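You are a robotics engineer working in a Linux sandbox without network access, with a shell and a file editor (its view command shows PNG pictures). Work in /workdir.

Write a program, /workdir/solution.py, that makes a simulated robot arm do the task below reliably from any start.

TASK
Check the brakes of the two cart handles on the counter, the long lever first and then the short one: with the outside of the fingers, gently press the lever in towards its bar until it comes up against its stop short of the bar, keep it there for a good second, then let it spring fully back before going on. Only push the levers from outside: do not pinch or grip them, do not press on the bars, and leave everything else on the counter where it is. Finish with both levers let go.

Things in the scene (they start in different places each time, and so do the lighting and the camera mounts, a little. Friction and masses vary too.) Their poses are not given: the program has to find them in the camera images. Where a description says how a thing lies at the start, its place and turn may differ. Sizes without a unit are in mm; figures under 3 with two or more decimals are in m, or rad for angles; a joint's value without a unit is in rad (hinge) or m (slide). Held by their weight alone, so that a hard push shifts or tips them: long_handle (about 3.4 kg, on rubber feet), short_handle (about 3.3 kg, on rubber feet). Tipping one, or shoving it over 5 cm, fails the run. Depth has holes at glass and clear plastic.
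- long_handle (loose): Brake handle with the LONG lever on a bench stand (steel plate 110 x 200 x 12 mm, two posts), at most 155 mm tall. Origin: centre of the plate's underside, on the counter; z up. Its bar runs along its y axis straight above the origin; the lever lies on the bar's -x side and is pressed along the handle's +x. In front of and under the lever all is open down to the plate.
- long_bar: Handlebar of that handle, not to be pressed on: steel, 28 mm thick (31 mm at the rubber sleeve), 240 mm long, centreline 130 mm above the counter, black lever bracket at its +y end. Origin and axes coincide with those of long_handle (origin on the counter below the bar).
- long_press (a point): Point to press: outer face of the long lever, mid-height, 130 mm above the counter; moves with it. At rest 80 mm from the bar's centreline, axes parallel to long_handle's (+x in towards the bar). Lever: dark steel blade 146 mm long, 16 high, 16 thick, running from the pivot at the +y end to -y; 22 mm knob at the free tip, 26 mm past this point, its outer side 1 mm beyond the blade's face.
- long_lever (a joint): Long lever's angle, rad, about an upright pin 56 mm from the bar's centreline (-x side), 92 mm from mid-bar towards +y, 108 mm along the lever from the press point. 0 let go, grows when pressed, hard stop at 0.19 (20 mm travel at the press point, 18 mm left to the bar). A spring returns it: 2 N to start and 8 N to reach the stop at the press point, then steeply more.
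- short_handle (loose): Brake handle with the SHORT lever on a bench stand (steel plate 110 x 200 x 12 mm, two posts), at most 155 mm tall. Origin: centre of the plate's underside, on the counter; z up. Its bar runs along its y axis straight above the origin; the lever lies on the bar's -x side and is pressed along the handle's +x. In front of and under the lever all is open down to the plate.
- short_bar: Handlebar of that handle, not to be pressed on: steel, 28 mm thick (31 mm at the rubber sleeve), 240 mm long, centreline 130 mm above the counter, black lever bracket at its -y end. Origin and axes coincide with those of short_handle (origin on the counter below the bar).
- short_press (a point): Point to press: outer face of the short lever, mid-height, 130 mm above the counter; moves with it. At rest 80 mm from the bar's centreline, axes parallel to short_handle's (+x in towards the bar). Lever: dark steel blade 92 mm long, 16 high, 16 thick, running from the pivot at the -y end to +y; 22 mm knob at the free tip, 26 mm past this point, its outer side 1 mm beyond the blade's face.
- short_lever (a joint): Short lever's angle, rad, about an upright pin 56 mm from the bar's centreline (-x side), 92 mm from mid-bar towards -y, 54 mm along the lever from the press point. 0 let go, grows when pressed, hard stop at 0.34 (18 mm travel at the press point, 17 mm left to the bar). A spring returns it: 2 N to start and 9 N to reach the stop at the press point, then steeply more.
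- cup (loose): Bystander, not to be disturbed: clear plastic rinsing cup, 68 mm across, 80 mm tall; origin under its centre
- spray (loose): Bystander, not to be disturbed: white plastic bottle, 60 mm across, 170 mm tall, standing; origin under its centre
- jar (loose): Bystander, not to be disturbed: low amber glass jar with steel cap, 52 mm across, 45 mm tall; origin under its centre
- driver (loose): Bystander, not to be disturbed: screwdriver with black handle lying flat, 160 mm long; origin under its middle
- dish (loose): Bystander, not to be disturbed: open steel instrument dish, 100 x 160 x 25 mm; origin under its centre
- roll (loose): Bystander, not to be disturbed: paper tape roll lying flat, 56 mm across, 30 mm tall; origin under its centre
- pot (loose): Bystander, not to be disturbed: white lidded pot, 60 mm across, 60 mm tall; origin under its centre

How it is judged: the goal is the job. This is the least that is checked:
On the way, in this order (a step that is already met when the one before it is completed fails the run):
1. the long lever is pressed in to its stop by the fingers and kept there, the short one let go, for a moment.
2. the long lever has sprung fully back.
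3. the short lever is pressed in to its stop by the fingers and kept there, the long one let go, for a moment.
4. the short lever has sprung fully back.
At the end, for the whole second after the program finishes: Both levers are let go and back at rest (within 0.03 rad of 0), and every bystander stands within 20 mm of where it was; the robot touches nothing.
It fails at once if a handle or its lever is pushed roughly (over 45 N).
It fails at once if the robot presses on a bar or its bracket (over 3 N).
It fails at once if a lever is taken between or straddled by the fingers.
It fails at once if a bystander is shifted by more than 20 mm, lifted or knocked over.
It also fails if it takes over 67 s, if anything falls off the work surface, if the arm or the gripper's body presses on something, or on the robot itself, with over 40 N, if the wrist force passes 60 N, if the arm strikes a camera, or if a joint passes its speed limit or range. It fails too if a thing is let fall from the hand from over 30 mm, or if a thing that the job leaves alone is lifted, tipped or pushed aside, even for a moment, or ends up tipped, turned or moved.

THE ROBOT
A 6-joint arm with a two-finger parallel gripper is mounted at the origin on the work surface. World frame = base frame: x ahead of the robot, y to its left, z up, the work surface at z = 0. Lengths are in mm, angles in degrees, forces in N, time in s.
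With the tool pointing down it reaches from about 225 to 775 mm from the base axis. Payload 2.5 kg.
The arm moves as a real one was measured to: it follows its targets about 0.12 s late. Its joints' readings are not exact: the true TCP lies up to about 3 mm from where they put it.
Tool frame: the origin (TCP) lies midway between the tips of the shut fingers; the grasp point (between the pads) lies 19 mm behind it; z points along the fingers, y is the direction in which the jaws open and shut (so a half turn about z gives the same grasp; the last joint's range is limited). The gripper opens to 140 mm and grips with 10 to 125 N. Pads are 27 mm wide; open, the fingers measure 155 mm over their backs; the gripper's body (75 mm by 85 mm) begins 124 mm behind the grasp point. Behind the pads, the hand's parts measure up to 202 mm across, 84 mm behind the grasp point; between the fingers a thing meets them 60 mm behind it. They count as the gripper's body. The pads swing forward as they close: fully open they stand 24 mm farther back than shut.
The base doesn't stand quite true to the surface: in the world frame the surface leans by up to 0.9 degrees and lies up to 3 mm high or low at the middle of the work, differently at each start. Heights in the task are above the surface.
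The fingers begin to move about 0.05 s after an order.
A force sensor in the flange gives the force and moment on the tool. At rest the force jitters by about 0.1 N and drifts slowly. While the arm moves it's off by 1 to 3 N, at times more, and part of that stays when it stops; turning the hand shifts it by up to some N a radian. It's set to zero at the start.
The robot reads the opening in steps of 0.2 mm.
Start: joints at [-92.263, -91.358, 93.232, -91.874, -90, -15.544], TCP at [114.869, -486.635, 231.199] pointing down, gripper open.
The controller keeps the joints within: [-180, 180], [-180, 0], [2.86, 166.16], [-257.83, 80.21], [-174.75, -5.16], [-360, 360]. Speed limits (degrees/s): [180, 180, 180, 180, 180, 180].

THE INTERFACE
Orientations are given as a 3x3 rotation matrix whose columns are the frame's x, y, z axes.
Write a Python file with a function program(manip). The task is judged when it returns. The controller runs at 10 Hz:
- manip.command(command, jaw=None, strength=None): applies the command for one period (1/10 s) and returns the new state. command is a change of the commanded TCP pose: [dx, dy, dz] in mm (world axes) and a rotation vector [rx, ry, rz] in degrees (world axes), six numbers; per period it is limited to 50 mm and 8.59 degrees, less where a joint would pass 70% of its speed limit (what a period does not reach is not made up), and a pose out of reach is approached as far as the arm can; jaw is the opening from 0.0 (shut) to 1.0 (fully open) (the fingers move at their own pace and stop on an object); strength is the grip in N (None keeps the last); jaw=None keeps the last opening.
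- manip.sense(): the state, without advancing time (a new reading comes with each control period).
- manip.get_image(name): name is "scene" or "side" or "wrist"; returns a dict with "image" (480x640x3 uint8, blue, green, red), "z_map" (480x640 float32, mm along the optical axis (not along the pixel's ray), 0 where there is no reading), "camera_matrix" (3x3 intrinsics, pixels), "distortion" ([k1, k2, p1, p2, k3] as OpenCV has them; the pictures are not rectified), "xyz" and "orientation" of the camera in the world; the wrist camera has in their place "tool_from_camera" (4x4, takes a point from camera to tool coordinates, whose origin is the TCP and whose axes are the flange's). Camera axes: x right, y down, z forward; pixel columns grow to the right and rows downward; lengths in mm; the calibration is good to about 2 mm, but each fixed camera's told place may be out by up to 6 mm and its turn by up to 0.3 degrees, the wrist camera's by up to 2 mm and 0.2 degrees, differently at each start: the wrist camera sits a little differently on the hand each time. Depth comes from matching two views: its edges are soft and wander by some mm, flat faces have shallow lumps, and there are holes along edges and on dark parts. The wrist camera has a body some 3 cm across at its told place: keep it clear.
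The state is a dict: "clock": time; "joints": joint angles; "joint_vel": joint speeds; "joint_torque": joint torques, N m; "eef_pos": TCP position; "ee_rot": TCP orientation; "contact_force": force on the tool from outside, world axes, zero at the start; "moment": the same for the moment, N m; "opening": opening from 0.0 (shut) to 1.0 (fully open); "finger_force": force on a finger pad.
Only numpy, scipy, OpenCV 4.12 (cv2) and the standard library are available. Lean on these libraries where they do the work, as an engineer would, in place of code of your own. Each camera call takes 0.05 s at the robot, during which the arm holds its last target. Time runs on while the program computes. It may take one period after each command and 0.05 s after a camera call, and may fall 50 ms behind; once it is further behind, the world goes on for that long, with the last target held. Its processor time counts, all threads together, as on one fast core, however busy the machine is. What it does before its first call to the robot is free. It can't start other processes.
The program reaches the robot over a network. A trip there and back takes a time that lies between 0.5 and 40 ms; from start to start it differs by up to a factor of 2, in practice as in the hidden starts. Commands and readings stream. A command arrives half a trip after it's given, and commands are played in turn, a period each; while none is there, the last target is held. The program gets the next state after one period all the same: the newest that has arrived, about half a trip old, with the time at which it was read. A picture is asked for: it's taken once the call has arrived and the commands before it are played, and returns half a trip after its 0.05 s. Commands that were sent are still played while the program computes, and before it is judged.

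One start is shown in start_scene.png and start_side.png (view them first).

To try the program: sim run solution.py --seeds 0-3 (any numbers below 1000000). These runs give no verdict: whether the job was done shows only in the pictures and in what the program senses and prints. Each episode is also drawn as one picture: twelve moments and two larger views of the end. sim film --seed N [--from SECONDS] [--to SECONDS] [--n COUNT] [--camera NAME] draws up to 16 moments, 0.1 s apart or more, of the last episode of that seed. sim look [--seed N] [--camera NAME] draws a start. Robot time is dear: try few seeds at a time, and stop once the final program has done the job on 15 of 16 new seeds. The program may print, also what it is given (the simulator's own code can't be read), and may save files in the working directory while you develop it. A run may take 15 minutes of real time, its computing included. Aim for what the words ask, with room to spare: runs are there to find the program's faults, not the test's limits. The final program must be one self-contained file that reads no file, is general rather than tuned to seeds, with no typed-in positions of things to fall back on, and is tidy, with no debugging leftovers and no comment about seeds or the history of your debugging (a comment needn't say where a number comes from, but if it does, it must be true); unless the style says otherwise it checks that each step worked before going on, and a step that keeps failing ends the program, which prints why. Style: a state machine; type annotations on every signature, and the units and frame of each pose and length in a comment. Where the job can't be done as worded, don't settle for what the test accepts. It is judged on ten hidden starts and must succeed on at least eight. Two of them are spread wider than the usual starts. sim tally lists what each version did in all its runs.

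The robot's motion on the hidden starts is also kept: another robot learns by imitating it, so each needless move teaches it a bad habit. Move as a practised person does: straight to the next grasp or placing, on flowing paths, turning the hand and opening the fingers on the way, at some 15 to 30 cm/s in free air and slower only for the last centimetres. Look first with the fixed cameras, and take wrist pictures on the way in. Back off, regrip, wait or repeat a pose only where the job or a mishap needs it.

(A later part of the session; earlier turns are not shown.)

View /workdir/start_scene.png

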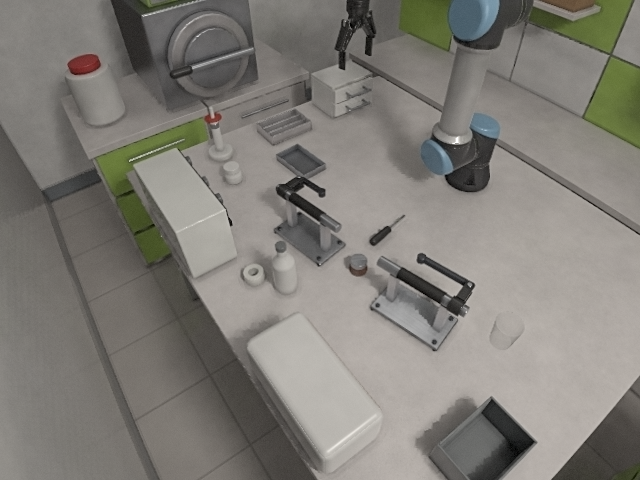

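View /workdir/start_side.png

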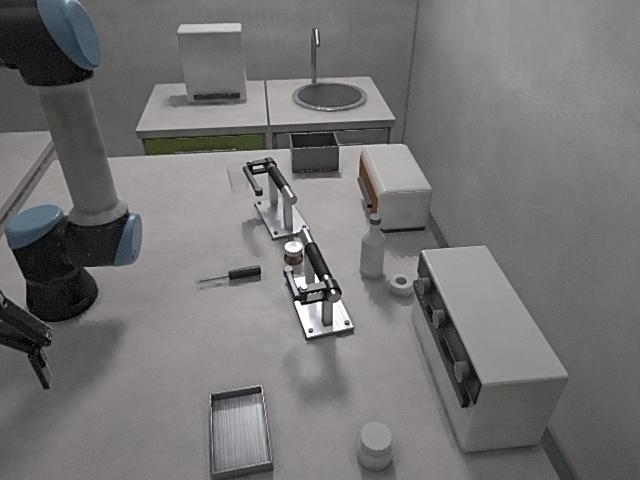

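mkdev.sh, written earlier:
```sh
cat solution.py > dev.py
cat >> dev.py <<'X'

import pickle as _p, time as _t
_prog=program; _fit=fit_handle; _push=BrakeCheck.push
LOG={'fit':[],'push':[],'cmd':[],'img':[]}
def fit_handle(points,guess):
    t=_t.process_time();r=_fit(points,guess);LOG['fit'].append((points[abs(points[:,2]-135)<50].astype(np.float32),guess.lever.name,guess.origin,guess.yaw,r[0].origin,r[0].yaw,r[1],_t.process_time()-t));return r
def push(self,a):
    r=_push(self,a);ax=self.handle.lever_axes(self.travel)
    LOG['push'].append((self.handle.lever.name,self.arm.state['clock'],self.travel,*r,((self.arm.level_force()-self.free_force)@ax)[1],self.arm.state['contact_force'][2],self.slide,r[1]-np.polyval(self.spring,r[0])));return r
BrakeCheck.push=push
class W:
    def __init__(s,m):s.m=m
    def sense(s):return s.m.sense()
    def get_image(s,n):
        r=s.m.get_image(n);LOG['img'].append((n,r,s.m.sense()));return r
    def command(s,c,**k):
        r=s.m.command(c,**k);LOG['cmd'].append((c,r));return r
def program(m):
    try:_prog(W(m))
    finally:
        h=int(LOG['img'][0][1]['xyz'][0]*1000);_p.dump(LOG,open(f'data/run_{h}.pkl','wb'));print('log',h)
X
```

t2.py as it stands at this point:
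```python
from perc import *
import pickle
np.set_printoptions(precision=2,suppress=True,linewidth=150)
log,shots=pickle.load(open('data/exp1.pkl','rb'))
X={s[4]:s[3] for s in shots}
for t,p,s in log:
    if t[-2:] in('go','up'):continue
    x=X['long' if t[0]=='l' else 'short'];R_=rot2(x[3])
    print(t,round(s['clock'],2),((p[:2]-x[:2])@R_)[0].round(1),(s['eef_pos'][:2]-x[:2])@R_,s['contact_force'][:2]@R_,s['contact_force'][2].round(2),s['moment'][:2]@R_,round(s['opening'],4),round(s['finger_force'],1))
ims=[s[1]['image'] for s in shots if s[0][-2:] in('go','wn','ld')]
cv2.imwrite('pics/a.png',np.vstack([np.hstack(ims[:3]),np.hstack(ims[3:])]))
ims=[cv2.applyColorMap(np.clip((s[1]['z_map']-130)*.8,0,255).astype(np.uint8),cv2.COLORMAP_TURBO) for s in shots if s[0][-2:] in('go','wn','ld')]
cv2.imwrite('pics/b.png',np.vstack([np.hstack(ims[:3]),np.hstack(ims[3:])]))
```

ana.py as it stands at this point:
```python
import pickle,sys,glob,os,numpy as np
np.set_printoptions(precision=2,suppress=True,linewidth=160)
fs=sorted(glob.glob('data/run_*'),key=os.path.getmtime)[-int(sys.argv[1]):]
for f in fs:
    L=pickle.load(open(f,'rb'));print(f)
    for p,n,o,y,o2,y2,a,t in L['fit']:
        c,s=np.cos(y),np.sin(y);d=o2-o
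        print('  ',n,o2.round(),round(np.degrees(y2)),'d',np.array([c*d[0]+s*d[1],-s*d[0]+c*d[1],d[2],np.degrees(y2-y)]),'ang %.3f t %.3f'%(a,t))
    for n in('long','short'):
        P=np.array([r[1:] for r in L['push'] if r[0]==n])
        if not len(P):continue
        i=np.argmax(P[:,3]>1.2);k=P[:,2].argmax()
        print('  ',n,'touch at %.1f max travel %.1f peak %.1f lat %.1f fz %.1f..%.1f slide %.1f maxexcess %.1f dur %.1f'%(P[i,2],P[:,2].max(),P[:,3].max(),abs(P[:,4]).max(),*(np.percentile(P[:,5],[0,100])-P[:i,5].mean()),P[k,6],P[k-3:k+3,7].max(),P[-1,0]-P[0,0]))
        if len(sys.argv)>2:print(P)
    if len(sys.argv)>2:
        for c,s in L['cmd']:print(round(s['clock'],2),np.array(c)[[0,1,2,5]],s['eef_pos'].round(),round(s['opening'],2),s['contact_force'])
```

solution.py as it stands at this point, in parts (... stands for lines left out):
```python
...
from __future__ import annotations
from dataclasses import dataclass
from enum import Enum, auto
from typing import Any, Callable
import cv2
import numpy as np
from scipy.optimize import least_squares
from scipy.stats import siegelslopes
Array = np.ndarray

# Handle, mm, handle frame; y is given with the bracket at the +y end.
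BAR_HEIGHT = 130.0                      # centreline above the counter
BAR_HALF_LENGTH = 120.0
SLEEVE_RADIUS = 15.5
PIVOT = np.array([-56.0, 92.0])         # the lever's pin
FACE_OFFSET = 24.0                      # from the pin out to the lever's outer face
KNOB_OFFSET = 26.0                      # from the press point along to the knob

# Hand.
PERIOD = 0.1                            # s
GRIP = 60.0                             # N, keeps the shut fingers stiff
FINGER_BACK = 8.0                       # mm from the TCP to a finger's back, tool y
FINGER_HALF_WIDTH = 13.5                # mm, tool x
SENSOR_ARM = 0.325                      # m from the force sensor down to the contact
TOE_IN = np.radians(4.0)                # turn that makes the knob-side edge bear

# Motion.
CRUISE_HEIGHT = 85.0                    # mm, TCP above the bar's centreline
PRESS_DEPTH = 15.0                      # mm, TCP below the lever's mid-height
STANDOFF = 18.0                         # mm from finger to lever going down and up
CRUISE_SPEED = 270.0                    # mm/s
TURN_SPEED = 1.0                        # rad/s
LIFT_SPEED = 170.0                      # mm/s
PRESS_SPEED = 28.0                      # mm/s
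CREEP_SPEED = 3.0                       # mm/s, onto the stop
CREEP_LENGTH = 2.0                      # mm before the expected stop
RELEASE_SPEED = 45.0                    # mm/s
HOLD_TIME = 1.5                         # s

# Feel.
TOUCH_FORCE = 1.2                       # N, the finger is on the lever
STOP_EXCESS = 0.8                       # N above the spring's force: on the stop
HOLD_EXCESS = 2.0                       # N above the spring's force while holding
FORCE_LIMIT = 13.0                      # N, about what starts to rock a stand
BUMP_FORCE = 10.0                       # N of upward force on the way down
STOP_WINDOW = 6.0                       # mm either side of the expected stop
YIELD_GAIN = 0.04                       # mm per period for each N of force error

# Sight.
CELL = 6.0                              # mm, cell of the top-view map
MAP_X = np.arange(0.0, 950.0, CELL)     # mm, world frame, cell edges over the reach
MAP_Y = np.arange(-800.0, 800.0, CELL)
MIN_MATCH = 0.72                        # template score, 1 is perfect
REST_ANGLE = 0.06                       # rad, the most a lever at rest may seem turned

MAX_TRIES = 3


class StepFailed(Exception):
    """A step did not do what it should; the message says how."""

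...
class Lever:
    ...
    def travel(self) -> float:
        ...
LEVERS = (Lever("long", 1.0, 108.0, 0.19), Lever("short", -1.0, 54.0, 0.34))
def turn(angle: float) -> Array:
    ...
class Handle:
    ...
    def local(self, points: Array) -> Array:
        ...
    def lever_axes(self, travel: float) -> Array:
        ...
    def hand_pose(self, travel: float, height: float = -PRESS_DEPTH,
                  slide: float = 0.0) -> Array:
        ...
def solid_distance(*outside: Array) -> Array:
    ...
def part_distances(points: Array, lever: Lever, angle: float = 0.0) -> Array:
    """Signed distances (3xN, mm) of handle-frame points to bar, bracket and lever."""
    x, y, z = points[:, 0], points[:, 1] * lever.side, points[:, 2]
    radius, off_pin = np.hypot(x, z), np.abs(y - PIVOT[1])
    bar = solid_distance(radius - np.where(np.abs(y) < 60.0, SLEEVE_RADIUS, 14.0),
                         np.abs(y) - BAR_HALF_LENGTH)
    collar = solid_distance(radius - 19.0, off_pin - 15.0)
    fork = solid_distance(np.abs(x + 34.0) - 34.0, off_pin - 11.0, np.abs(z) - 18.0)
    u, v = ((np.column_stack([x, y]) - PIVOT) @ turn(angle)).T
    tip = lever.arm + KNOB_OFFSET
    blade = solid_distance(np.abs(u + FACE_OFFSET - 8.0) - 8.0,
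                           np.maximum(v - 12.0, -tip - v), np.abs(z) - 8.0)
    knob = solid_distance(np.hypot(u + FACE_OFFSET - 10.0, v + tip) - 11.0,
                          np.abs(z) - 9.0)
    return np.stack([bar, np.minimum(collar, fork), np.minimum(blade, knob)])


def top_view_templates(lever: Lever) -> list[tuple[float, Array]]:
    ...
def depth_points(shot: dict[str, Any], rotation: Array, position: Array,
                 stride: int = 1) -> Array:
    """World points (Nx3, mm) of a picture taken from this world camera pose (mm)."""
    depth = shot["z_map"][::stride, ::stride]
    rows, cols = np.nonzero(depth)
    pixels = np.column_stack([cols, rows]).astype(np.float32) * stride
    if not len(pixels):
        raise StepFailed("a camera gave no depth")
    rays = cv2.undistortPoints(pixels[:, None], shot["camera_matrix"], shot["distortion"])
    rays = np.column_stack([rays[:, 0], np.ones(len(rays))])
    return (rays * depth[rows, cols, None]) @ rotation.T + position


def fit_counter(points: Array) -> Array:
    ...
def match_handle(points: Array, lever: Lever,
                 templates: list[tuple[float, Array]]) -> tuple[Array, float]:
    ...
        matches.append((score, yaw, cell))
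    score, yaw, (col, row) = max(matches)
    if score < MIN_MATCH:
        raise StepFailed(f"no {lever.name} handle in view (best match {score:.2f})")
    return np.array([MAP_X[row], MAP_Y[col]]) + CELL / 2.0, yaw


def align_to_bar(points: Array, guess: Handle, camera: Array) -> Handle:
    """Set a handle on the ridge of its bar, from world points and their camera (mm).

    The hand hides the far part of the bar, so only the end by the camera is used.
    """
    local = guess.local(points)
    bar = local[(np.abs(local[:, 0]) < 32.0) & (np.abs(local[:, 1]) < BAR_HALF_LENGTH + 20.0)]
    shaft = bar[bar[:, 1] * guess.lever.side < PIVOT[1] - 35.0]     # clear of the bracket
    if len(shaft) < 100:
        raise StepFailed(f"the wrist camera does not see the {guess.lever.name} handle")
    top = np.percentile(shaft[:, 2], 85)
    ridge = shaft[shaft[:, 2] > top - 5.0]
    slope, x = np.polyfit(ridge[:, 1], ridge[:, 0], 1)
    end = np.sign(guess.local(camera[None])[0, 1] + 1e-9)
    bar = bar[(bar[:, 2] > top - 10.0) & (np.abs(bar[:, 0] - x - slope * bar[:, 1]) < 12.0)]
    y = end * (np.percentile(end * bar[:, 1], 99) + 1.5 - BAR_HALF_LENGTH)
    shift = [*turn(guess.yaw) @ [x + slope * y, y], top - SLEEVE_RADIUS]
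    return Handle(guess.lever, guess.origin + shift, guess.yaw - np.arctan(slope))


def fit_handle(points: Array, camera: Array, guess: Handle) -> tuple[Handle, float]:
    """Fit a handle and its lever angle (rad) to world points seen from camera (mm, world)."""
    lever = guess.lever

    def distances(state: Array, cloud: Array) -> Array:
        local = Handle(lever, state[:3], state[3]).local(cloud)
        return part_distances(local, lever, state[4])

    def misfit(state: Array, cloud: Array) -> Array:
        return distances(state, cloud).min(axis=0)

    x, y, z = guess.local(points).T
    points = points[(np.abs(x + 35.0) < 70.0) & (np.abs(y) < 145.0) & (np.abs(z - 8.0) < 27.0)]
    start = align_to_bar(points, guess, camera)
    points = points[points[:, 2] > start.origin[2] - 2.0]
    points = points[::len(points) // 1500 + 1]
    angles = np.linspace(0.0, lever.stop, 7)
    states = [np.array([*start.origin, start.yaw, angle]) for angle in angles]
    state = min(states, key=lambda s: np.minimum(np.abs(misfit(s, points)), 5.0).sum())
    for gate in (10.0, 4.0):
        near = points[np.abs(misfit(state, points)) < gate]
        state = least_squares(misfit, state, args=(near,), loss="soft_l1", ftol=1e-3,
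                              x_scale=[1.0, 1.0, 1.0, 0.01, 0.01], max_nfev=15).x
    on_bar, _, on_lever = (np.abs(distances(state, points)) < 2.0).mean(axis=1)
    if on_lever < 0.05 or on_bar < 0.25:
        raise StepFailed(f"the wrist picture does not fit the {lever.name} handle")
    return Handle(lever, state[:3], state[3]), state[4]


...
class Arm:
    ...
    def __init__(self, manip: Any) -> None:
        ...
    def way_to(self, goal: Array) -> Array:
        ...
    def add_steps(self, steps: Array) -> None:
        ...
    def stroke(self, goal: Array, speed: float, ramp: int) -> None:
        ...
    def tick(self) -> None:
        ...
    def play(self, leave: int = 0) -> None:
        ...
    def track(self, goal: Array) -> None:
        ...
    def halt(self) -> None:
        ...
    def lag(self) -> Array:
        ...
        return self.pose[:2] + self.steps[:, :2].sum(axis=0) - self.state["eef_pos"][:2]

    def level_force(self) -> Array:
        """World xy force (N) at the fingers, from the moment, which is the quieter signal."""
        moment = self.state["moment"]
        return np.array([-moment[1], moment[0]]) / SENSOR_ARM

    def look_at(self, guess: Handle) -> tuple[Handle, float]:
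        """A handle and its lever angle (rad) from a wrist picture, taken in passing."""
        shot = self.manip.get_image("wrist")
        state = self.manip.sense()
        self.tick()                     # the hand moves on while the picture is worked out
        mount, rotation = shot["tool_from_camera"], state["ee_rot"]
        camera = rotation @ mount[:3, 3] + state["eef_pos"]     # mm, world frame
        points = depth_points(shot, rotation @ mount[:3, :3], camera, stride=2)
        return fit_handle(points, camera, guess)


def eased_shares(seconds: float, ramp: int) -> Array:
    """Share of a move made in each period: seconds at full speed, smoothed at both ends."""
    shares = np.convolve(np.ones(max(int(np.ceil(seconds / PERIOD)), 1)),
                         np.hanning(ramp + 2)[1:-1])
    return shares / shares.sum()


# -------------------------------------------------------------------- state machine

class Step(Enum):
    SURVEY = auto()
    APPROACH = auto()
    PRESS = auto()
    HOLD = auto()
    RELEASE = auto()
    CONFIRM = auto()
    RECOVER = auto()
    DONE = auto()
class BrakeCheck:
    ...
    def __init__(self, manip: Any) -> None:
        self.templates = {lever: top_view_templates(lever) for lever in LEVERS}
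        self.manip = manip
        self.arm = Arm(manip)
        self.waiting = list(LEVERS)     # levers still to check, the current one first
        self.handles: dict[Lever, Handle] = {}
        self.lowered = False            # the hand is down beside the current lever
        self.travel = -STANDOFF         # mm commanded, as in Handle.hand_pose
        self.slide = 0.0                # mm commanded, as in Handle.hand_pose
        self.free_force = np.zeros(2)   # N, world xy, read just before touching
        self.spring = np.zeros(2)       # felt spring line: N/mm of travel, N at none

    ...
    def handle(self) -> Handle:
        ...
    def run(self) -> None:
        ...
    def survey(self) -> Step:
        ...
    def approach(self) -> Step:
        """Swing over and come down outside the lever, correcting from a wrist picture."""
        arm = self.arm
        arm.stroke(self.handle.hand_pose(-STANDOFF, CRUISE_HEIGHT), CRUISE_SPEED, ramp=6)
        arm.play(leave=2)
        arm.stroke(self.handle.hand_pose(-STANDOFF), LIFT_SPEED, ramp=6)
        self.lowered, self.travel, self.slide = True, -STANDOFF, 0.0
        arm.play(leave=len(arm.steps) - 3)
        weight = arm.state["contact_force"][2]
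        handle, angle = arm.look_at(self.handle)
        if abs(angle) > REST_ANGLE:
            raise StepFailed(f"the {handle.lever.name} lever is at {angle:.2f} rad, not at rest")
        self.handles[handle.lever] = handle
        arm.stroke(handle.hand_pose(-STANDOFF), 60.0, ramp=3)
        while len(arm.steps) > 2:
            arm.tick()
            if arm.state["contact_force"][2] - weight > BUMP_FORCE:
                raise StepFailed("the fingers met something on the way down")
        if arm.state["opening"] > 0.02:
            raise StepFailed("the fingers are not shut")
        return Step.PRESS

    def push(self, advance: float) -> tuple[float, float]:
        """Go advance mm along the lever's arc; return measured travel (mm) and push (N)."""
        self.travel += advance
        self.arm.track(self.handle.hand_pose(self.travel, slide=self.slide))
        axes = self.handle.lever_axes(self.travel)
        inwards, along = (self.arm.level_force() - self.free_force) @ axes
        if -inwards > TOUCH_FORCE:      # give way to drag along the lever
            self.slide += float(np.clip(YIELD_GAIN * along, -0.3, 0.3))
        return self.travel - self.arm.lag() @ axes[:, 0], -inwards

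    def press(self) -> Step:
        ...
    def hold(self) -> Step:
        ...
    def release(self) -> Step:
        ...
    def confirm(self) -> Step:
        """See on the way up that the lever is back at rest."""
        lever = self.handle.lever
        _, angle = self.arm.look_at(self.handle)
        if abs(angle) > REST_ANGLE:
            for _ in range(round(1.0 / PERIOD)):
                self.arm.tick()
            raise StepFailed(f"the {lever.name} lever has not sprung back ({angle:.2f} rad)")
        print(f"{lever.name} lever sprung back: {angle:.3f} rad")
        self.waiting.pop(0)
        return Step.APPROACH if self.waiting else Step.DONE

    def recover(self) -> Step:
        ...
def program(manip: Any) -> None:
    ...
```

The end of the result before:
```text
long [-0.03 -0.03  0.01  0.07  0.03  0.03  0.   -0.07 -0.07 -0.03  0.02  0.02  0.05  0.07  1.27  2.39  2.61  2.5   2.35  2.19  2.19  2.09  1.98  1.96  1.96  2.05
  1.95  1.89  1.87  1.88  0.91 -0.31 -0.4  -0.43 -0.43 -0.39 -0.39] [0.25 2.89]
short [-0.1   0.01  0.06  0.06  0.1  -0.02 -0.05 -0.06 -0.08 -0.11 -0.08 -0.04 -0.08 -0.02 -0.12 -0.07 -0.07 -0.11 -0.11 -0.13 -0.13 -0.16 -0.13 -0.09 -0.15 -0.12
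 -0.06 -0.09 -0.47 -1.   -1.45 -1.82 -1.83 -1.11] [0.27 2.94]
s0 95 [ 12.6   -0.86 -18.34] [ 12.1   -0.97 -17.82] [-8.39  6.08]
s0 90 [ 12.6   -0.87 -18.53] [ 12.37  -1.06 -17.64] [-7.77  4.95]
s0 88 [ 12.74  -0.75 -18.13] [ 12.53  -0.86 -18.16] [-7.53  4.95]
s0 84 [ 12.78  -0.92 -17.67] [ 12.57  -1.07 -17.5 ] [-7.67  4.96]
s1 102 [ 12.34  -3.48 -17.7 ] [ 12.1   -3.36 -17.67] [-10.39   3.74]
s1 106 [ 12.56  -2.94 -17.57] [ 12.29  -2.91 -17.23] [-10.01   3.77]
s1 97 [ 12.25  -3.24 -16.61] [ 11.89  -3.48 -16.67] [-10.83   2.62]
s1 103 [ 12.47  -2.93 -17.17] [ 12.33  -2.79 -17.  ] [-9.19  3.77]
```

```bash
cd /workdir; python3 - <<'E'
s=open('solution.py').read()
a=s.index('    def look_at');b=s.index('def eased_shares')
s=s[:a]+'''    def look_at(self, guess: Handle) -> tuple[Handle, float]:
        """A handle and its lever angle (rad) from a wrist picture, taken in passing."""
        before = self.state
        shot = self.manip.get_image("wrist")
        after = self.manip.sense()
        self.tick()                     # the hand moves on while the picture is worked out
        late = min(CAMERA_CALL / max(after["clock"] - before["clock"], 1e-6), 1.0)
        tcp, rotation = (late * before[key] + (1.0 - late) * after[key]
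                         for key in ("eef_pos", "ee_rot"))      # at the start of the call
        mount = shot["tool_from_camera"]
        seen = depth_points(shot, mount[:3, :3], mount[:3, 3], stride=2)    # mm, tool frame
        seen[:, 1] -= fingertip_offset(seen)
        return fit_handle(seen @ rotation.T + tcp, rotation @ mount[:3, 3] + tcp, guess)


'''+s[b:]
s=s.replace('''def align_to_bar''','''def fingertip_offset(points: Array) -> float:
    """The wrist camera's error along tool y (mm): where it puts the shut fingertips.

    points: mm, tool frame.
    """
    x, y, z = points.T
    tips = y[(np.abs(x - FINGER_HALF_WIDTH) < 8.0) & (np.abs(y) < 15.0) & (np.abs(z + 15.0) < 15.0)]
    return float(np.mean(tips)) if len(tips) >= 30 else 0.0


def align_to_bar''')
s=s.replace('''"""World points (Nx3, mm) of a picture taken from this world camera pose (mm)."""''','''"""A picture's points (Nx3, mm) in the frame that the camera's pose (mm) is given in."""''')
s=s.replace('''GRIP = 60.0 ''','''CAMERA_CALL = 0.05                      # s
GRIP = 60.0 ''')
s=s.replace('''        """Go advance mm along the lever's arc; return measured travel (mm) and push (N)."""
''','''        """Go advance mm along the lever's arc; return the travel (mm) and push (N) felt.

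        The face lies outside the pin, so drag along the lever turns it too and is counted in.
        """
        lever = self.handle.lever
''').replace('''        return self.travel - self.arm.lag() @ axes[:, 0], -inwards
''','''        drag_share = lever.side * FACE_OFFSET / (lever.arm + FINGER_HALF_WIDTH)
        return self.travel - self.arm.lag() @ axes[:, 0], drag_share * along - inwards
''')
s=s.replace("STOP_EXCESS = 0.8","STOP_EXCESS = 1.0").replace("MIN_MATCH = 0.72","MIN_MATCH = 0.65").replace("HOLD_EXCESS = 2.0","HOLD_EXCESS = 2.2").replace("np.radians(4.0)","np.radians(5.0)").replace("CREEP_LENGTH = 2.0","CREEP_LENGTH = 1.0")
open('solution.py','w').write(s)
E
sh mkdev.sh; sim run dev.py --seeds 1-3; python3 ana.py 3;  python3 ana.py 1 v | grep -E '^( \[|\[\[)'
```

```text
seed 1: ran (20.11 s, 0.45 s of it while the program computed)
  peaks (forces smoothed over 0.04 s; joint_speed as a share of its limit): {'wrist_N': 10.82, 'joint_speed': 0.32}
  printed:
    long lever held on its stop: 21.3 mm in, 9.8 N
    long lever sprung back: -0.005 rad
    short lever held on its stop: 19.3 mm in, 9.6 N
    short lever sprung back: -0.006 rad
    Both brakes checked.
    log 1043008
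seed 2: ran (22.08 s, 0.52 s of it while the program computed)
  peaks (forces smoothed over 0.04 s; joint_speed as a share of its limit): {'wrist_N': 11.83, 'joint_speed': 0.3}
  printed:
    long lever held on its stop: 22.5 mm in, 9.6 N
    long lever sprung back: -0.004 rad
    short lever held on its stop: 20.5 mm in, 9.5 N
    short lever sprung back: 0.017 rad
    Both brakes checked.
    log 1017143
seed 3: ran (19.97 s, 0.42 s of it while the program computed)
  peaks (forces smoothed over 0.04 s; joint_speed as a share of its limit): {'wrist_N': 12.16, 'joint_speed': 0.31}
  printed:
    long lever held on its stop: 22.1 mm in, 9.4 N
    long lever sprung back: -0.004 rad
    short lever held on its stop: 20.1 mm in, 9.7 N
    short lever sprung back: 0.032 rad
    Both brakes checked.
    log 1022751
seed 1 drawn, picture: /workdir/pics/film_11_1.png
seed 2 drawn, picture: /workdir/pics/film_11_2.png
seed 3 drawn, picture: /workdir/pics/film_11_3.png
3 run
data/run_1022751.pkl
   long [ 541. -208.  125.] 5 d [-2.44 -5.04  4.05 -0.53] ang -0.014 t 0.015
   long [ 541. -208.  126.] 6 d [-0.    0.35  0.53  0.14] ang -0.004 t 0.040
   short [613. 136. 128.] -18 d [ 2.7   3.87  5.9  -0.46] ang 0.033 t 0.032
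   short [613. 136. 128.] -19 d [ 0.53  0.05  0.03 -0.13] ang 0.032 t 0.036
   long touch at 1.1 max travel 22.2 peak 9.9 lat 1.5 fz -0.4..5.4 slide 0.4 maxexcess 2.6 dur 5.5
   short touch at 1.2 max travel 20.1 peak 10.7 lat 3.4 fz -0.6..6.6 slide -1.0 maxexcess 3.2 dur 5.4
data/run_1043008.pkl
   long [ 531. -120.  127.] 27 d [-0.33 -0.59 -1.52  2.73] ang -0.002 t 0.022
   long [ 531. -120.  128.] 27 d [ 0.03 -0.69  0.73 -0.06] ang -0.005 t 0.020
   short [611. 291. 126.] -4 d [-4.62  1.46 -1.32  1.71] ang -0.002 t 0.016
   short [611. 291. 127.] -4 d [-0.08  0.4   1.36 -0.2 ] ang -0.006 t 0.024
   long touch at 1.1 max travel 21.5 peak 11.0 lat 1.2 fz -1.4..0.8 slide 0.1 maxexcess 3.4 dur 5.4
   short touch at 1.0 max travel 19.4 peak 10.2 lat 4.1 fz -1.5..1.9 slide -1.3 maxexcess 2.0 dur 5.2
data/run_1017143.pkl
   long [629. 150. 129.] -23 d [-3.32 -2.36 -6.54  1.37] ang 0.013 t 0.028
   long [630. 151. 130.] -23 d [0.32 0.56 0.38 0.06] ang -0.004 t 0.024
   short [ 546. -280.  124.] -24 d [-0.6  -6.01 -6.11 -0.37] ang 0.024 t 0.020
   short [ 546. -280.  125.] -25 d [ 0.34 -0.08  0.28 -0.16] ang 0.017 t 0.032
   long touch at 3.7 max travel 22.6 peak 10.7 lat 1.0 fz -0.8..4.6 slide -0.3 maxexcess 3.4 dur 5.7
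   short touch at 1.2 max travel 20.6 peak 10.9 lat 2.9 fz -0.2..5.2 slide -0.8 maxexcess 3.6 dur 5.5
[[  4.99 -17.   -17.95  -0.01  -0.01  -0.95   0.    -0.01]
 [  5.09 -15.   -17.11   0.05   0.01  -0.44   0.     0.05]
 [  5.19 -12.2  -15.34  -0.04   0.02  -0.06   0.    -0.04]
 [  5.29  -9.4  -12.78  -0.03   0.01   0.05   0.    -0.03]
 [  5.39  -6.6  -10.03  -0.11   0.02  -0.07   0.    -0.11]
 [  5.49  -3.8   -7.23  -0.01  -0.04   0.06   0.    -0.01]
 [  5.59  -1.    -4.43  -0.11  -0.03  -0.05   0.    -0.11]
 [  5.69   1.8   -1.63  -0.02  -0.01  -0.     0.    -0.02]
 [  5.79   4.6    1.19   0.07   0.02  -0.11   0.     0.07]
 [  5.89   7.4    3.74   2.65  -0.37   1.46  -0.01   2.65]
 [  5.99  10.2    6.44   3.28  -0.57   1.45  -0.04   3.28]
 [  6.09  13.     9.17   4.05  -0.69   1.65  -0.07   4.05]
 [  6.19  15.61  11.87   4.75  -0.73   2.09  -0.09   4.75]
 [  6.29  17.17  14.3    5.3   -0.72   2.22  -0.12   5.3 ]
 [  6.39  18.11  16.04   5.67  -0.59   1.97  -0.15   5.67]
 [  6.49  18.68  17.14   5.94  -0.5    2.71  -0.17  -0.17]
 [  6.59  19.01  17.79   6.16  -0.41   2.53  -0.18  -0.04]
 [  6.69  19.31  18.21   6.21  -0.37   2.34  -0.2    0.01]
 [  6.79  19.61  18.54   6.3   -0.34   2.32  -0.21   0.02]
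 [  6.89  19.91  18.82   6.36  -0.29   2.81  -0.22   0.  ]
 [  6.99  20.21  19.13   6.47  -0.24   2.88  -0.23   0.04]
 [  7.09  20.51  19.4    6.56  -0.23   2.51  -0.24   0.06]
 [  7.19  20.81  19.7    6.59  -0.22   2.78  -0.25   0.02]
 [  7.29  21.11  20.02   6.66  -0.1    2.88  -0.25  -0.01]
 [  7.39  21.41  20.28   6.7   -0.12   2.75  -0.26  -0.03]
 [  7.49  21.71  20.59   6.82  -0.09   2.91  -0.26   0.01]
 [  7.59  22.01  20.86   6.92  -0.04   3.05  -0.26   0.04]
 [  7.69  22.31  21.16   6.94  -0.1    2.87  -0.27  -0.03]
 [  7.79  22.61  21.48   7.09  -0.11   2.72  -0.27   0.05]
 [  7.89  22.91  21.76   7.17  -0.08   2.47  -0.28   0.05]
 [  7.99  23.21  22.03   7.16  -0.13   2.74  -0.28  -0.02]
 [  8.09  23.51  22.32   7.93   0.07   3.48  -0.28   0.66]
 [  8.19  23.81  22.47   9.25   0.14   3.66  -0.27   1.94]
 [  8.29  23.81  22.6   10.42   0.13   4.42  -0.27   3.08]
 [  8.39  23.78  22.64  10.72   0.07   4.46  -0.26   3.36]
 [  8.49  23.73  22.62  10.52   0.07   4.4   -0.26   3.17]
 [  8.59  23.69  22.58  10.39   0.08   4.25  -0.26   3.05]
 [  8.69  23.66  22.59  10.28   0.12   4.24  -0.25   2.94]
 [  8.79  23.63  22.55  10.14   0.21   4.43  -0.25   2.81]
 [  8.89  23.6   22.54  10.02   0.29   4.24  -0.23   2.69]
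 [  8.99  23.58  22.52   9.94   0.28   4.23  -0.22   2.61]
 [  9.09  23.57  22.51   9.81   0.22   4.1   -0.21   2.49]
 [  9.19  23.56  22.5    9.75   0.1    4.14  -0.21   2.43]
 [  9.29  23.55  22.49   9.75   0.06   3.83  -0.21   2.44]
 [  9.39  23.54  22.47   9.67   0.07   4.07  -0.2    2.36]
 [  9.49  23.53  22.46   9.57   0.05   3.91  -0.2    2.26]
 [  9.59  23.53  22.48   9.58   0.06   3.98  -0.2    2.27]
 [  9.69  23.53  22.48   9.57   0.06   3.95  -0.2    2.26]
 [  9.79  22.49  22.38   8.71  -0.17   3.94  -0.2    1.42]
 [  9.89  19.37  21.6    6.7   -0.22   2.32  -0.21  -0.39]
 [  9.99  15.22  19.1    6.05  -0.25   2.99  -0.22  -0.42]
 [ 10.09  11.07  15.43   5.22  -0.15   1.79  -0.23  -0.34]
 [ 10.19   6.92  11.47   4.27   0.14   1.09  -0.22  -0.3 ]
 [ 10.29   2.76   7.45   3.25   0.44   0.3   -0.21  -0.32]
 [ 10.39  -1.39   3.39   2.25   1.01   0.52  -0.17  -0.31]
 [ 10.49  -5.54  -0.52  -0.06   0.    -0.36  -0.17  -1.65]
 [ 10.59  -9.69  -4.65   0.02   0.03   0.1   -0.17  -0.54]
 [ 10.69 -13.85  -8.77  -0.04  -0.02   0.31  -0.17   0.42]]
[[ 14.32 -17.   -17.97   0.02   0.04  -0.06   0.     2.77]
 [ 14.42 -15.   -17.11  -0.04   0.04  -0.13   0.     2.5 ]
 [ 14.52 -12.2  -15.34   0.01  -0.03  -0.24   0.     2.11]
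 [ 14.62  -9.4  -12.76  -0.05   0.01   0.42   0.     1.4 ]
 [ 14.72  -6.6  -10.02  -0.08  -0.04  -0.21   0.     0.7 ]
 [ 14.82  -3.8   -7.23   0.    -0.01  -0.2    0.     0.08]
 [ 14.92  -1.    -4.42  -0.02   0.04  -0.07   0.    -0.64]
 [ 15.02   1.8   -1.61  -0.03  -0.09  -0.02   0.    -1.35]
 [ 15.12   4.6    1.23   2.    -0.86   0.66  -0.03  -0.03]
 [ 15.22   7.4    3.83   2.74  -0.43   0.82  -0.05   0.07]
 [ 15.32  10.2    6.57   3.6   -0.7    2.16  -0.08   0.24]
 [ 15.42  13.     9.33   4.44  -1.01   2.06  -0.12   0.4 ]
 [ 15.52  14.74  11.85   5.06  -1.18   2.48  -0.17   0.4 ]
 [ 15.62  15.79  13.76   5.46  -1.28   2.72  -0.22   0.32]
 [ 15.72  16.42  14.97   5.79  -1.31   2.72  -0.27  -0.32]
 [ 15.82  16.79  15.71   6.02  -1.24   2.84  -0.32  -0.16]
 [ 15.92  17.09  16.12   6.11  -1.08   3.06  -0.36  -0.  ]
 [ 16.02  17.39  16.46   6.25  -0.96   3.54  -0.4    0.04]
 [ 16.12  17.69  16.77   6.37  -0.84   3.36  -0.44   0.08]
 [ 16.22  17.99  17.02   6.38  -0.74   3.31  -0.47   0.03]
 [ 16.32  18.29  17.32   6.49  -0.58   3.07  -0.49   0.06]
 [ 16.42  18.59  17.6    6.55  -0.5    3.27  -0.51   0.03]
 [ 16.52  18.89  17.89   6.65  -0.46   3.15  -0.53   0.06]
 [ 16.62  19.19  18.19   6.69  -0.4    2.85  -0.54   0.01]
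 [ 16.72  19.49  18.46   6.79  -0.39   3.14  -0.56   0.04]
 [ 16.82  19.79  18.76   6.9   -0.43   3.13  -0.58   0.07]
 [ 16.92  20.09  19.07   6.98  -0.35   3.4   -0.59   0.04]
 [ 17.02  20.39  19.35   7.09  -0.33   3.18  -0.6    0.08]
 [ 17.12  20.69  19.63   7.18  -0.3    3.14  -0.62   0.09]
 [ 17.22  20.99  19.93   7.24  -0.32   3.23  -0.63   0.07]
 [ 17.32  21.29  20.19   7.37  -0.35   3.26  -0.64   0.1 ]
 [ 17.42  21.59  20.42   9.04  -0.85   4.12  -0.68   1.71]
 [ 17.52  21.59  20.53  10.55  -1.33   5.09  -0.73   3.19]
 [ 17.62  21.56  20.56  10.94  -1.31   5.05  -0.78   3.57]
 [ 17.72  21.5   20.55  10.66  -1.13   4.84  -0.83   3.3 ]
 [ 17.82  21.46  20.53  10.22  -0.97   4.47  -0.87   2.86]
 [ 17.92  21.43  20.51   9.92  -0.77   4.64  -0.9    2.57]
 [ 18.02  21.42  20.5    9.63  -0.44   4.51  -0.91   2.28]
 [ 18.12  21.41  20.5    9.5   -0.28   4.36  -0.93   2.15]
 [ 18.22  21.41  20.47   9.48  -0.18   4.46  -0.93   2.13]
 [ 18.32  21.42  20.48   9.44  -0.11   4.15  -0.94   2.1 ]
 [ 18.42  21.42  20.48   9.41  -0.11   4.33  -0.94   2.06]
 [ 18.52  21.43  20.48   9.44  -0.09   4.37  -0.95   2.09]
 [ 18.62  21.43  20.48   9.45  -0.09   4.36  -0.95   2.11]
 [ 18.72  21.43  20.49   9.52  -0.12   4.29  -0.95   2.17]
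 [ 18.82  21.44  20.5    9.56  -0.12   4.41  -0.96   2.2 ]
 [ 18.92  21.44  20.47   9.47  -0.03   4.58  -0.96   2.12]
 [ 19.02  20.34  20.38   8.16   0.56   3.61  -0.94   0.84]
 [ 19.12  17.05  19.51   6.32   1.53   3.48  -0.88  -0.76]
 [ 19.22  12.67  16.87   5.28   2.29   2.62  -0.78  -1.08]
 [ 19.32   8.29  13.09   4.12   2.71   2.35  -0.68  -1.19]
 [ 19.42   3.91   8.94   2.92   2.95   0.92  -0.56  -1.24]
 [ 19.52  -0.47   4.67   1.81   2.87   1.05  -0.44  -1.18]
 [ 19.62  -4.85   0.36  -0.03  -0.06  -0.01  -0.44  -1.84]
 [ 19.72  -9.24  -3.87   0.01  -0.01   0.07  -0.44  -0.63]
 [ 19.82 -13.62  -8.27  -0.01  -0.07  -0.02  -0.44   0.56]]
```

```bash
cd /workdir; python3 - <<'E'
s=open('solution.py').read()
s=s.replace("FINGER_BACK = 8.0","FINGER_BACK = 7.5").replace("CREEP_LENGTH = 1.0","CREEP_LENGTH = 0.5")
s=s.replace('''REST_ANGLE = 0.06                       # rad, the most a lever at rest may seem turned
''','''REST_ANGLE = 0.1                        # rad, the most a lever at rest may seem turned
RETURN_ANGLE = 0.04                     # rad, the most it may seem to change by a press
''')
s=s.replace('''        self.handles[handle.lever] = handle
''','''        self.handles[handle.lever], self.rest_angle = handle, angle
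''')
s=s.replace('''        self.lowered = False            #''','''        self.rest_angle = 0.0           # rad, the lever as seen before the press
        self.lowered = False            #''')
s=s.replace('''        _, angle = self.arm.look_at(self.handle)
        if abs(angle) > REST_ANGLE:
''','''        angle = self.arm.look_at(self.handle)[1] - self.rest_angle
        if angle > RETURN_ANGLE:
''').replace('sprung back: {angle:.3f} rad','sprung back: {angle:.3f} rad from before the press')
open('solution.py','w').write(s)
E
sh mkdev.sh; sim run dev.py --seeds 10-13; python3 ana.py 4; sim film --seed 10 --camera side --n 16
```

```text
seed 10: ran (20.97 s, 0.46 s of it while the program computed)
  peaks (forces smoothed over 0.04 s; joint_speed as a share of its limit): {'wrist_N': 10.76, 'joint_speed': 0.29}
  printed:
    long lever held on its stop: 21.2 mm in, 9.6 N
    long lever sprung back: -0.005 rad from before the press
    short lever held on its stop: 19.9 mm in, 9.6 N
    short lever sprung back: -0.008 rad from before the press
    Both brakes checked.
    log 1067333
seed 11: ran (21.87 s, 0.35 s of it while the program computed)
  peaks (forces smoothed over 0.04 s; joint_speed as a share of its limit): {'wrist_N': 13.41, 'joint_speed': 0.34}
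  printed:
    long lever held on its stop: 22.1 mm in, 9.6 N
    long lever sprung back: 0.017 rad from before the press
    short lever held on its stop: 20.6 mm in, 9.5 N
    short lever sprung back: -0.012 rad from before the press
    Both brakes checked.
    log 1023028
seed 12: ran (19.61 s, 0.48 s of it while the program computed)
  peaks (forces smoothed over 0.04 s; joint_speed as a share of its limit): {'wrist_N': 11.51, 'joint_speed': 0.26}
  printed:
    long lever held on its stop: 21.3 mm in, 9.5 N
    long lever sprung back: -0.005 rad from before the press
    short lever held on its stop: 18.8 mm in, 9.7 N
    short lever sprung back: -0.033 rad from before the press
    Both brakes checked.
    log 1048472
seed 13: ran (20.1 s, 0.47 s of it while the program computed)
  peaks (forces smoothed over 0.04 s; joint_speed as a share of its limit): {'wrist_N': 10.33, 'joint_speed': 0.27}
  printed:
    long lever held on its stop: 22.2 mm in, 9.6 N
    long lever sprung back: -0.005 rad from before the press
    short lever held on its stop: 19.1 mm in, 9.9 N
    short lever sprung back: -0.020 rad from before the press
    Both brakes checked.
    log 1027639
seed 10 drawn, picture: /workdir/pics/film_15_10.png
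seed 11 drawn, picture: /workdir/pics/film_15_11.png
seed 12 drawn, picture: /workdir/pics/film_15_12.png
seed 13 drawn, picture: /workdir/pics/film_15_13.png
4 run
data/run_1048472.pkl
   long [ 658. -114.  131.] -18 d [ 3.31 -6.4  -0.98  0.2 ] ang 0.006 t 0.032
   long [ 658. -114.  131.] -18 d [ 0.32 -0.23  0.5  -0.05] ang 0.001 t 0.028
   short [605. 280. 128.] -21 d [0.94 3.78 0.84 2.74] ang 0.026 t 0.024
   short [606. 280. 130.] -22 d [ 0.37 -0.05  1.7  -0.33] ang -0.008 t 0.032
   long touch at 1.2 max travel 21.3 peak 9.8 lat 1.1 fz -0.3..6.5 slide 0.1 maxexcess 2.5 dur 4.9
   short touch at 1.2 max travel 18.8 peak 10.5 lat 4.1 fz -0.6..5.1 slide -1.1 maxexcess 3.0 dur 4.9
data/run_1067333.pkl
   long [638. 170. 130.] -19 d [ 4.15  2.02 -4.4  -1.4 ] ang 0.007 t 0.016
   long [638. 170. 131.] -19 d [0.1  0.62 1.37 0.13] ang 0.002 t 0.016
   short [ 576. -188.  127.] 21 d [ 1.68 -3.68 -4.35  2.78] ang 0.020 t 0.020
   short [ 576. -188.  128.] 21 d [0.17 0.03 0.11 0.08] ang 0.012 t 0.020
   long touch at 1.2 max travel 21.3 peak 10.1 lat 1.3 fz -0.3..3.4 slide -0.2 maxexcess 2.7 dur 5.0
   short touch at 1.3 max travel 20.0 peak 10.5 lat 2.8 fz -0.5..2.9 slide -0.6 maxexcess 3.1 dur 5.2
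data/run_1027639.pkl
   long [ 626. -160.  129.] -13 d [ 0.4  -5.34 -3.32 -1.  ] ang 0.009 t 0.032
   long [ 627. -159.  129.] -13 d [ 0.35  0.92 -0.09  0.08] ang 0.004 t 0.020
   short [549. 247. 132.] -28 d [ 2.17  8.43 -1.81  2.  ] ang 0.018 t 0.016
   short [549. 247. 132.] -28 d [ 0.19  0.21  0.09 -0.  ] ang -0.002 t 0.036
   long touch at 1.3 max travel 22.3 peak 10.1 lat 1.1 fz -0.6..2.8 slide 0.1 maxexcess 2.7 dur 5.4
   short touch at 1.2 max travel 19.1 peak 10.6 lat 3.0 fz -1.1..1.4 slide -0.6 maxexcess 2.9 dur 5.0
data/run_1023028.pkl
   long [561. 249. 124.] -26 d [ 1.34 -3.44 -3.51 -2.45] ang -0.010 t 0.016
   long [561. 250. 125.] -26 d [0.26 0.64 1.46 0.08] ang 0.007 t 0.016
   short [ 526. -214.  126.] -20 d [-0.74  6.98 -4.03 -2.44] ang 0.024 t 0.024
   short [ 527. -215.  126.] -21 d [ 1.07 -0.08  0.11 -0.19] ang 0.012 t 0.024
   long touch at 1.3 max travel 22.2 peak 10.1 lat 1.7 fz -0.5..5.4 slide -0.4 maxexcess 2.7 dur 5.4
   short touch at 1.4 max travel 20.8 peak 11.5 lat 2.0 fz -0.4..7.0 slide -0.4 maxexcess 4.2 dur 5.4
picture: /workdir/pics/part_0_10.png
```

View /workdir/pics/part_0_10.png

```bash
cd /workdir; cat > t8.py <<'E'
from solution import *
import pickle
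ims=[]
for f in ('1048472','1023028','1022751'):
  L=pickle.load(open(f'data/run_{f}.pkl','rb'))
  for p,n,o,y,o2,y2,a,t in L['fit'][2:]:
    q=Handle(LEVERS[1],o2,y2).local(p);q=q[(q[:,2]>-6)&(q[:,2]<30)]
    im=np.zeros((800,600,3),np.uint8)
    cs=cv2.applyColorMap(np.clip((q[:,2]+6)*255/30,0,255).astype(np.uint8),cv2.COLORMAP_TURBO)[:,0]
    for b,cc in zip(q,cs): cv2.circle(im,(int(420+4*b[0]),int(280-4*b[1])),2,cc.tolist(),-1)
    for v in(-80,-64,0):cv2.line(im,(420+4*v,0),(420+4*v,900),(150,150,150))
    cv2.putText(im,'%.3f'%a,(10,30),0,1,(255,255,255));ims.append(im)
cv2.imwrite('pics/a.png',np.vstack([np.hstack(ims[::2]),np.hstack(ims[1::2])]))
E
python3 t8.py
```

View /workdir/pics/a.png

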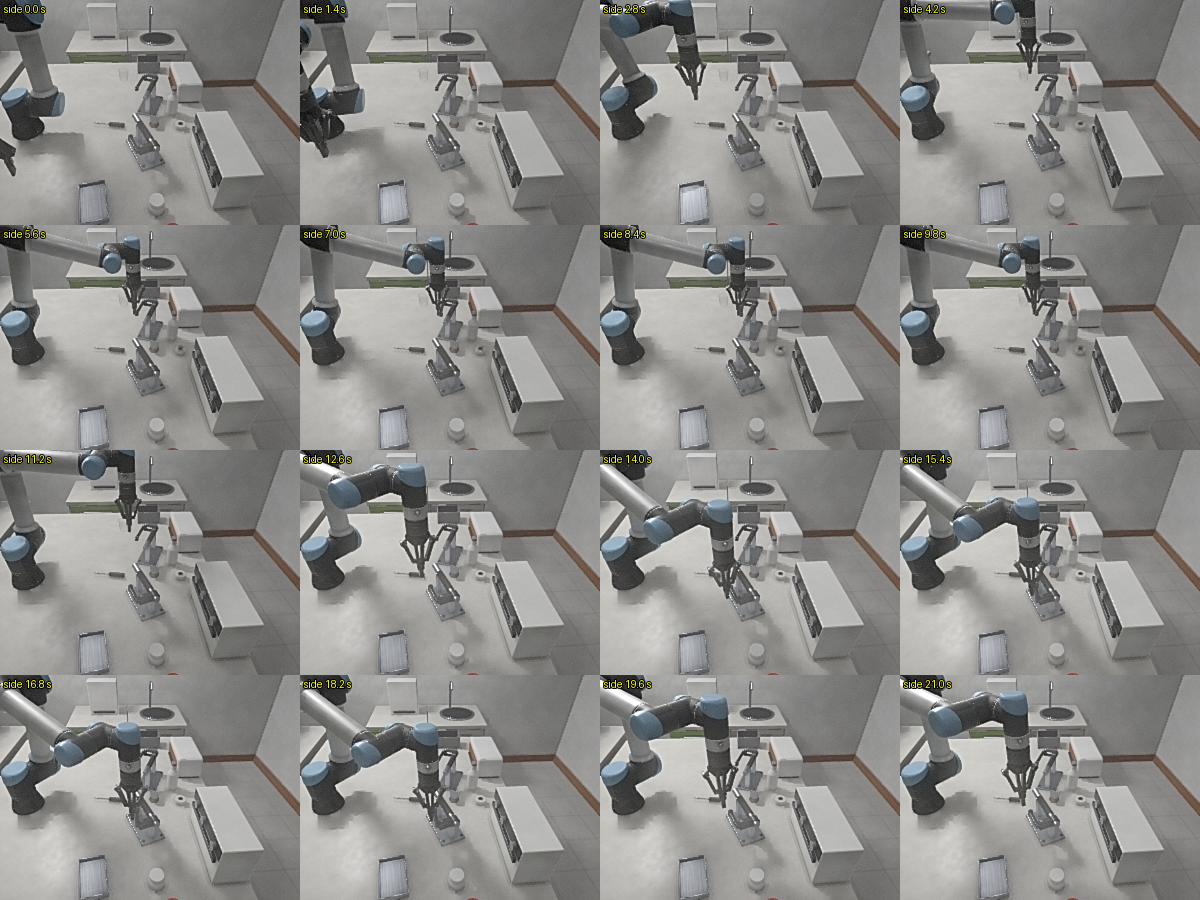

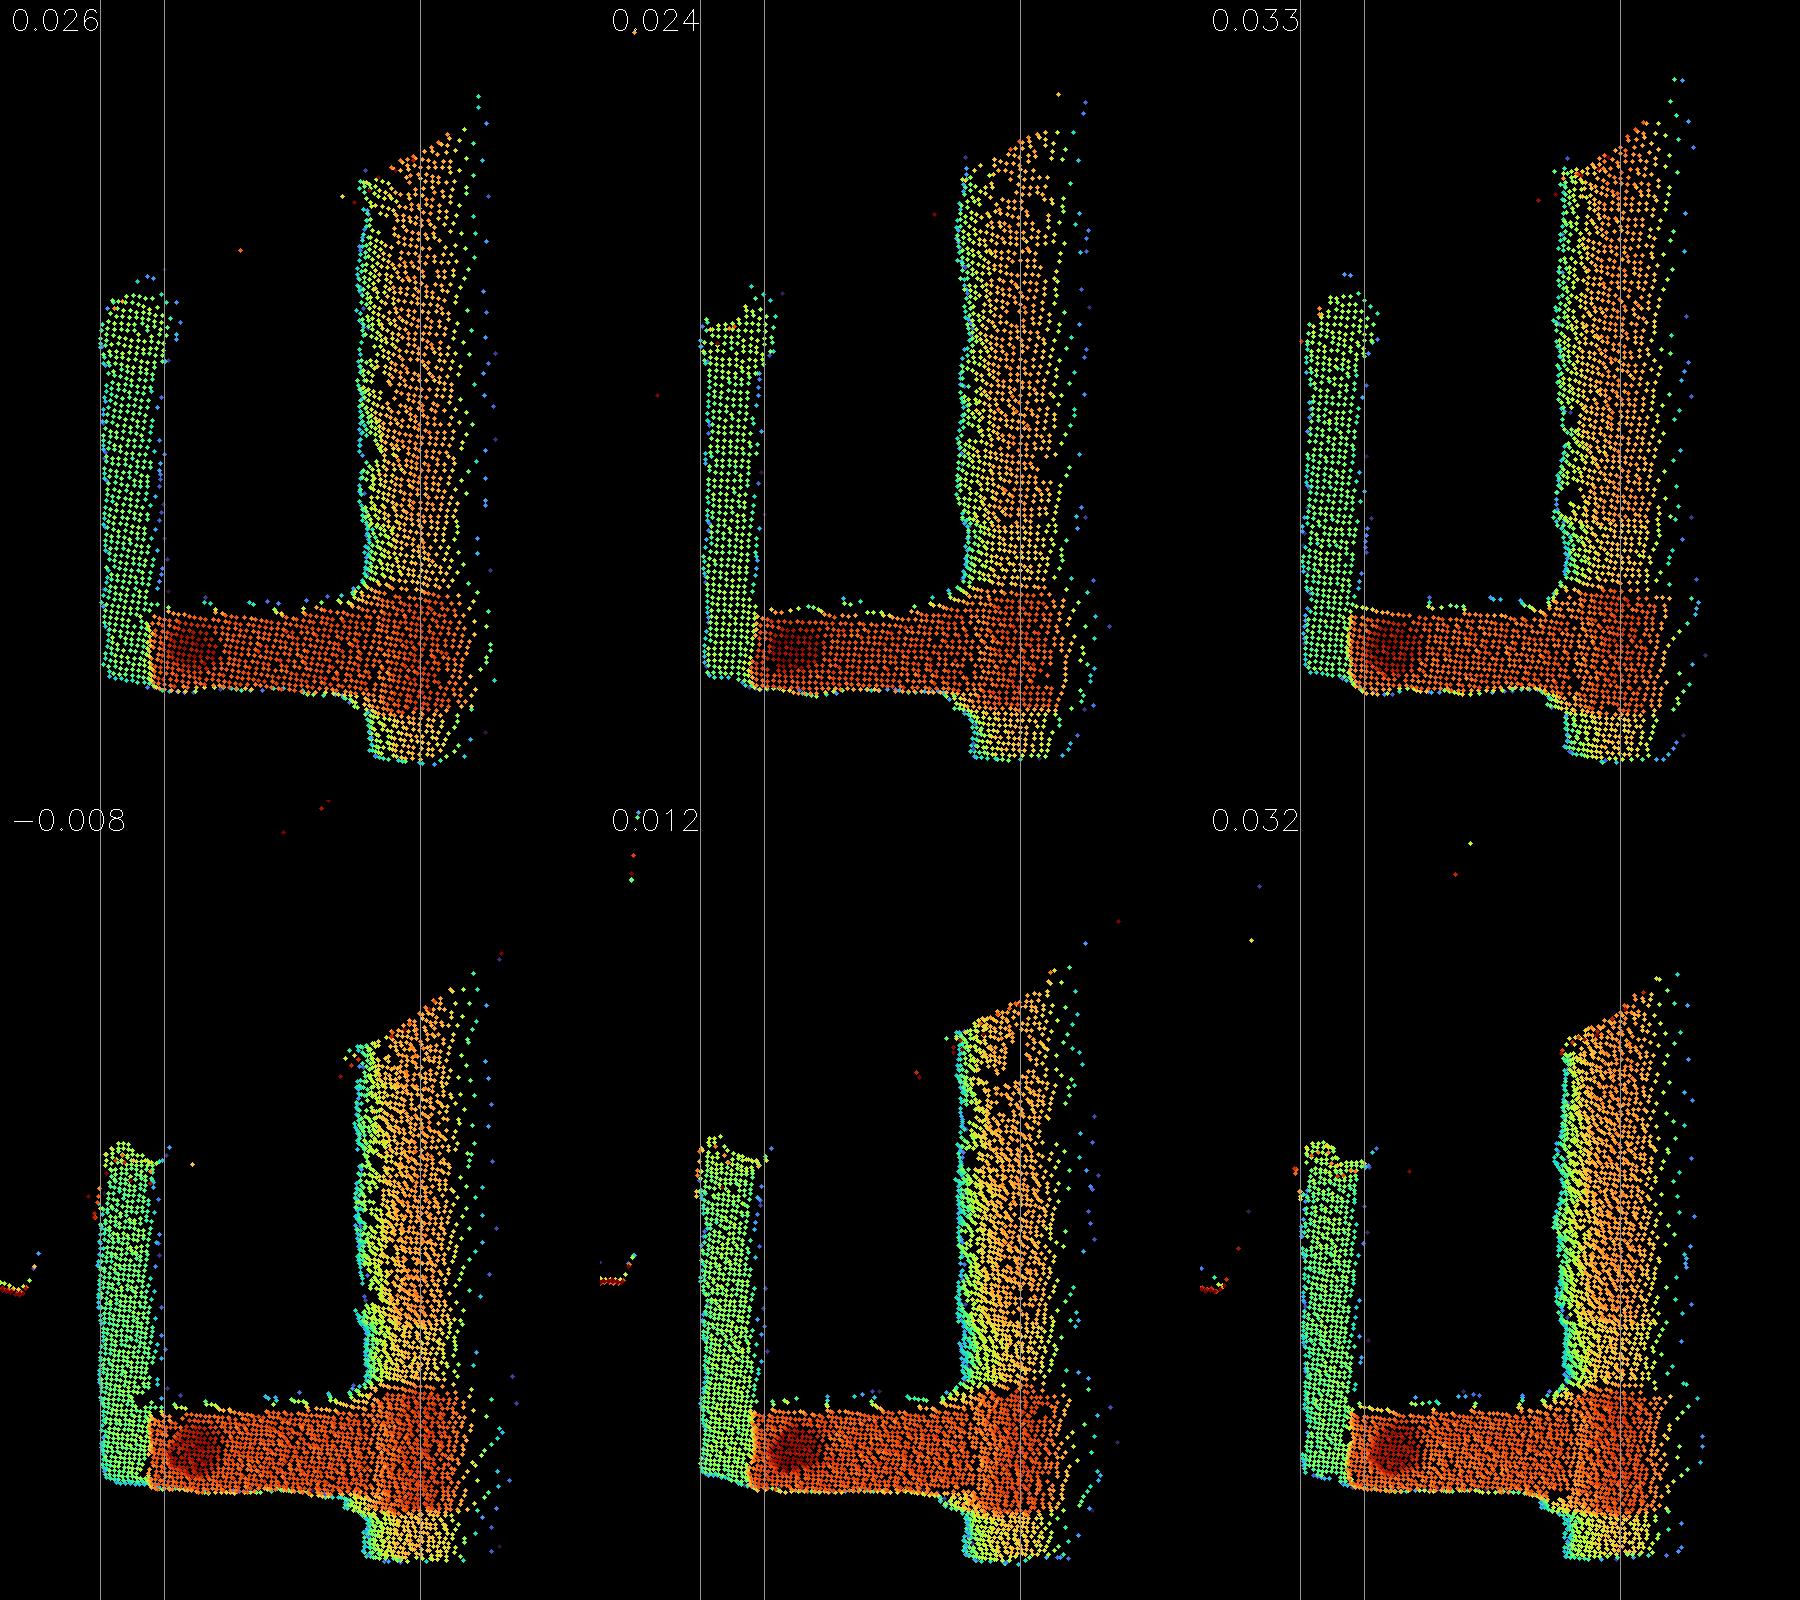

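```bash
cd /workdir; python3 - <<'E'
s=open('solution.py').read()
s=s.replace('''    return Handle(lever, state[:3], state[3]), state[4]
''','''    handle = Handle(lever, state[:3], state[3])
    return handle, blade_angle(handle.local(points), lever, state[4])
''')
s=s.replace('''def fit_handle''','''def blade_angle(points: Array, lever: Lever, rough: float) -> float:
    """The lever's angle (rad) from the middle of its blade's top; points: mm, handle frame."""
    u, v = ((points[:, :2] * [1.0, lever.side] - PIVOT) @ turn(rough)).T
    off_centre = u + FACE_OFFSET - BLADE_HALF
    top = ((np.abs(off_centre) < 2.0 * BLADE_HALF) & (np.abs(points[:, 2] - BLADE_HALF) < 5.0)
           & (-v > 25.0) & (-v < lever.arm + FINGER_HALF_WIDTH))
    if top.sum() < 20:
        raise StepFailed(f"the wrist camera does not see the {lever.name} lever")
    return rough - off_centre[top].mean() / v[top].mean()


def fit_handle''')
s=s.replace("KNOB_OFFSET = 26.0","BLADE_HALF = 8.0                        # half the blade's thickness and height\nKNOB_OFFSET = 26.0")
s=s.replace("np.abs(u + FACE_OFFSET - 8.0) - 8.0","np.abs(u + FACE_OFFSET - BLADE_HALF) - BLADE_HALF").replace("-tip - v), np.abs(z) - 8.0)","-tip - v), np.abs(z) - BLADE_HALF)")
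open('solution.py','w').write(s)
E
cat > t9.py <<'E'
from solution import *
import pickle,glob
for f in sorted(glob.glob('data/run_*')):
  L=pickle.load(open(f,'rb'));W=[r for r in L['img'] if r[0]=='wrist'];out=[]
  for (p,n,o,y,o2,y2,a,t),(_,c,s) in zip(L['fit'],W):
    cam=s['ee_rot']@c['tool_from_camera'][:3,3]+s['eef_pos']
    out.append('%6.3f(%6.3f)'%(fit_handle(p.astype(float),cam,Handle(LEVERS[n=='short'],o,y))[1],a))
  print(*out)
# levers held at their stops
log,shots=pickle.load(open('data/exp1.pkl','rb'))
for t,c,s,x,n in shots:
  if t[-4:]=='hold':
    T=c['tool_from_camera'];cam=s['ee_rot']@T[:3,3]+s['eef_pos']
    try:print(n,fit_handle(depth_points(c,s['ee_rot']@T[:3,:3],cam,2),cam,Handle(LEVERS[n=='short'],x[:3],x[3]))[1])
    except StepFailed as e:print(e)
E
python3 t9.py
```

```text
 0.005( 0.013) -0.007(-0.004) -0.023( 0.024) -0.028( 0.017)
 0.001(-0.014) -0.007(-0.004)  0.003( 0.033) -0.020( 0.032)
-0.006(-0.010) -0.010( 0.007) -0.011( 0.024) -0.034( 0.012)
-0.005( 0.009) -0.010( 0.004) -0.020( 0.018) -0.024(-0.002)
-0.010(-0.002) -0.018(-0.005) -0.044(-0.002) -0.055(-0.006)
-0.015( 0.006) -0.014( 0.001) -0.026( 0.026) -0.039(-0.008)
-0.021( 0.007) -0.014( 0.002) -0.016( 0.020) -0.030( 0.012)
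long 0.17905059312309304
short 0.3234810955055898
```

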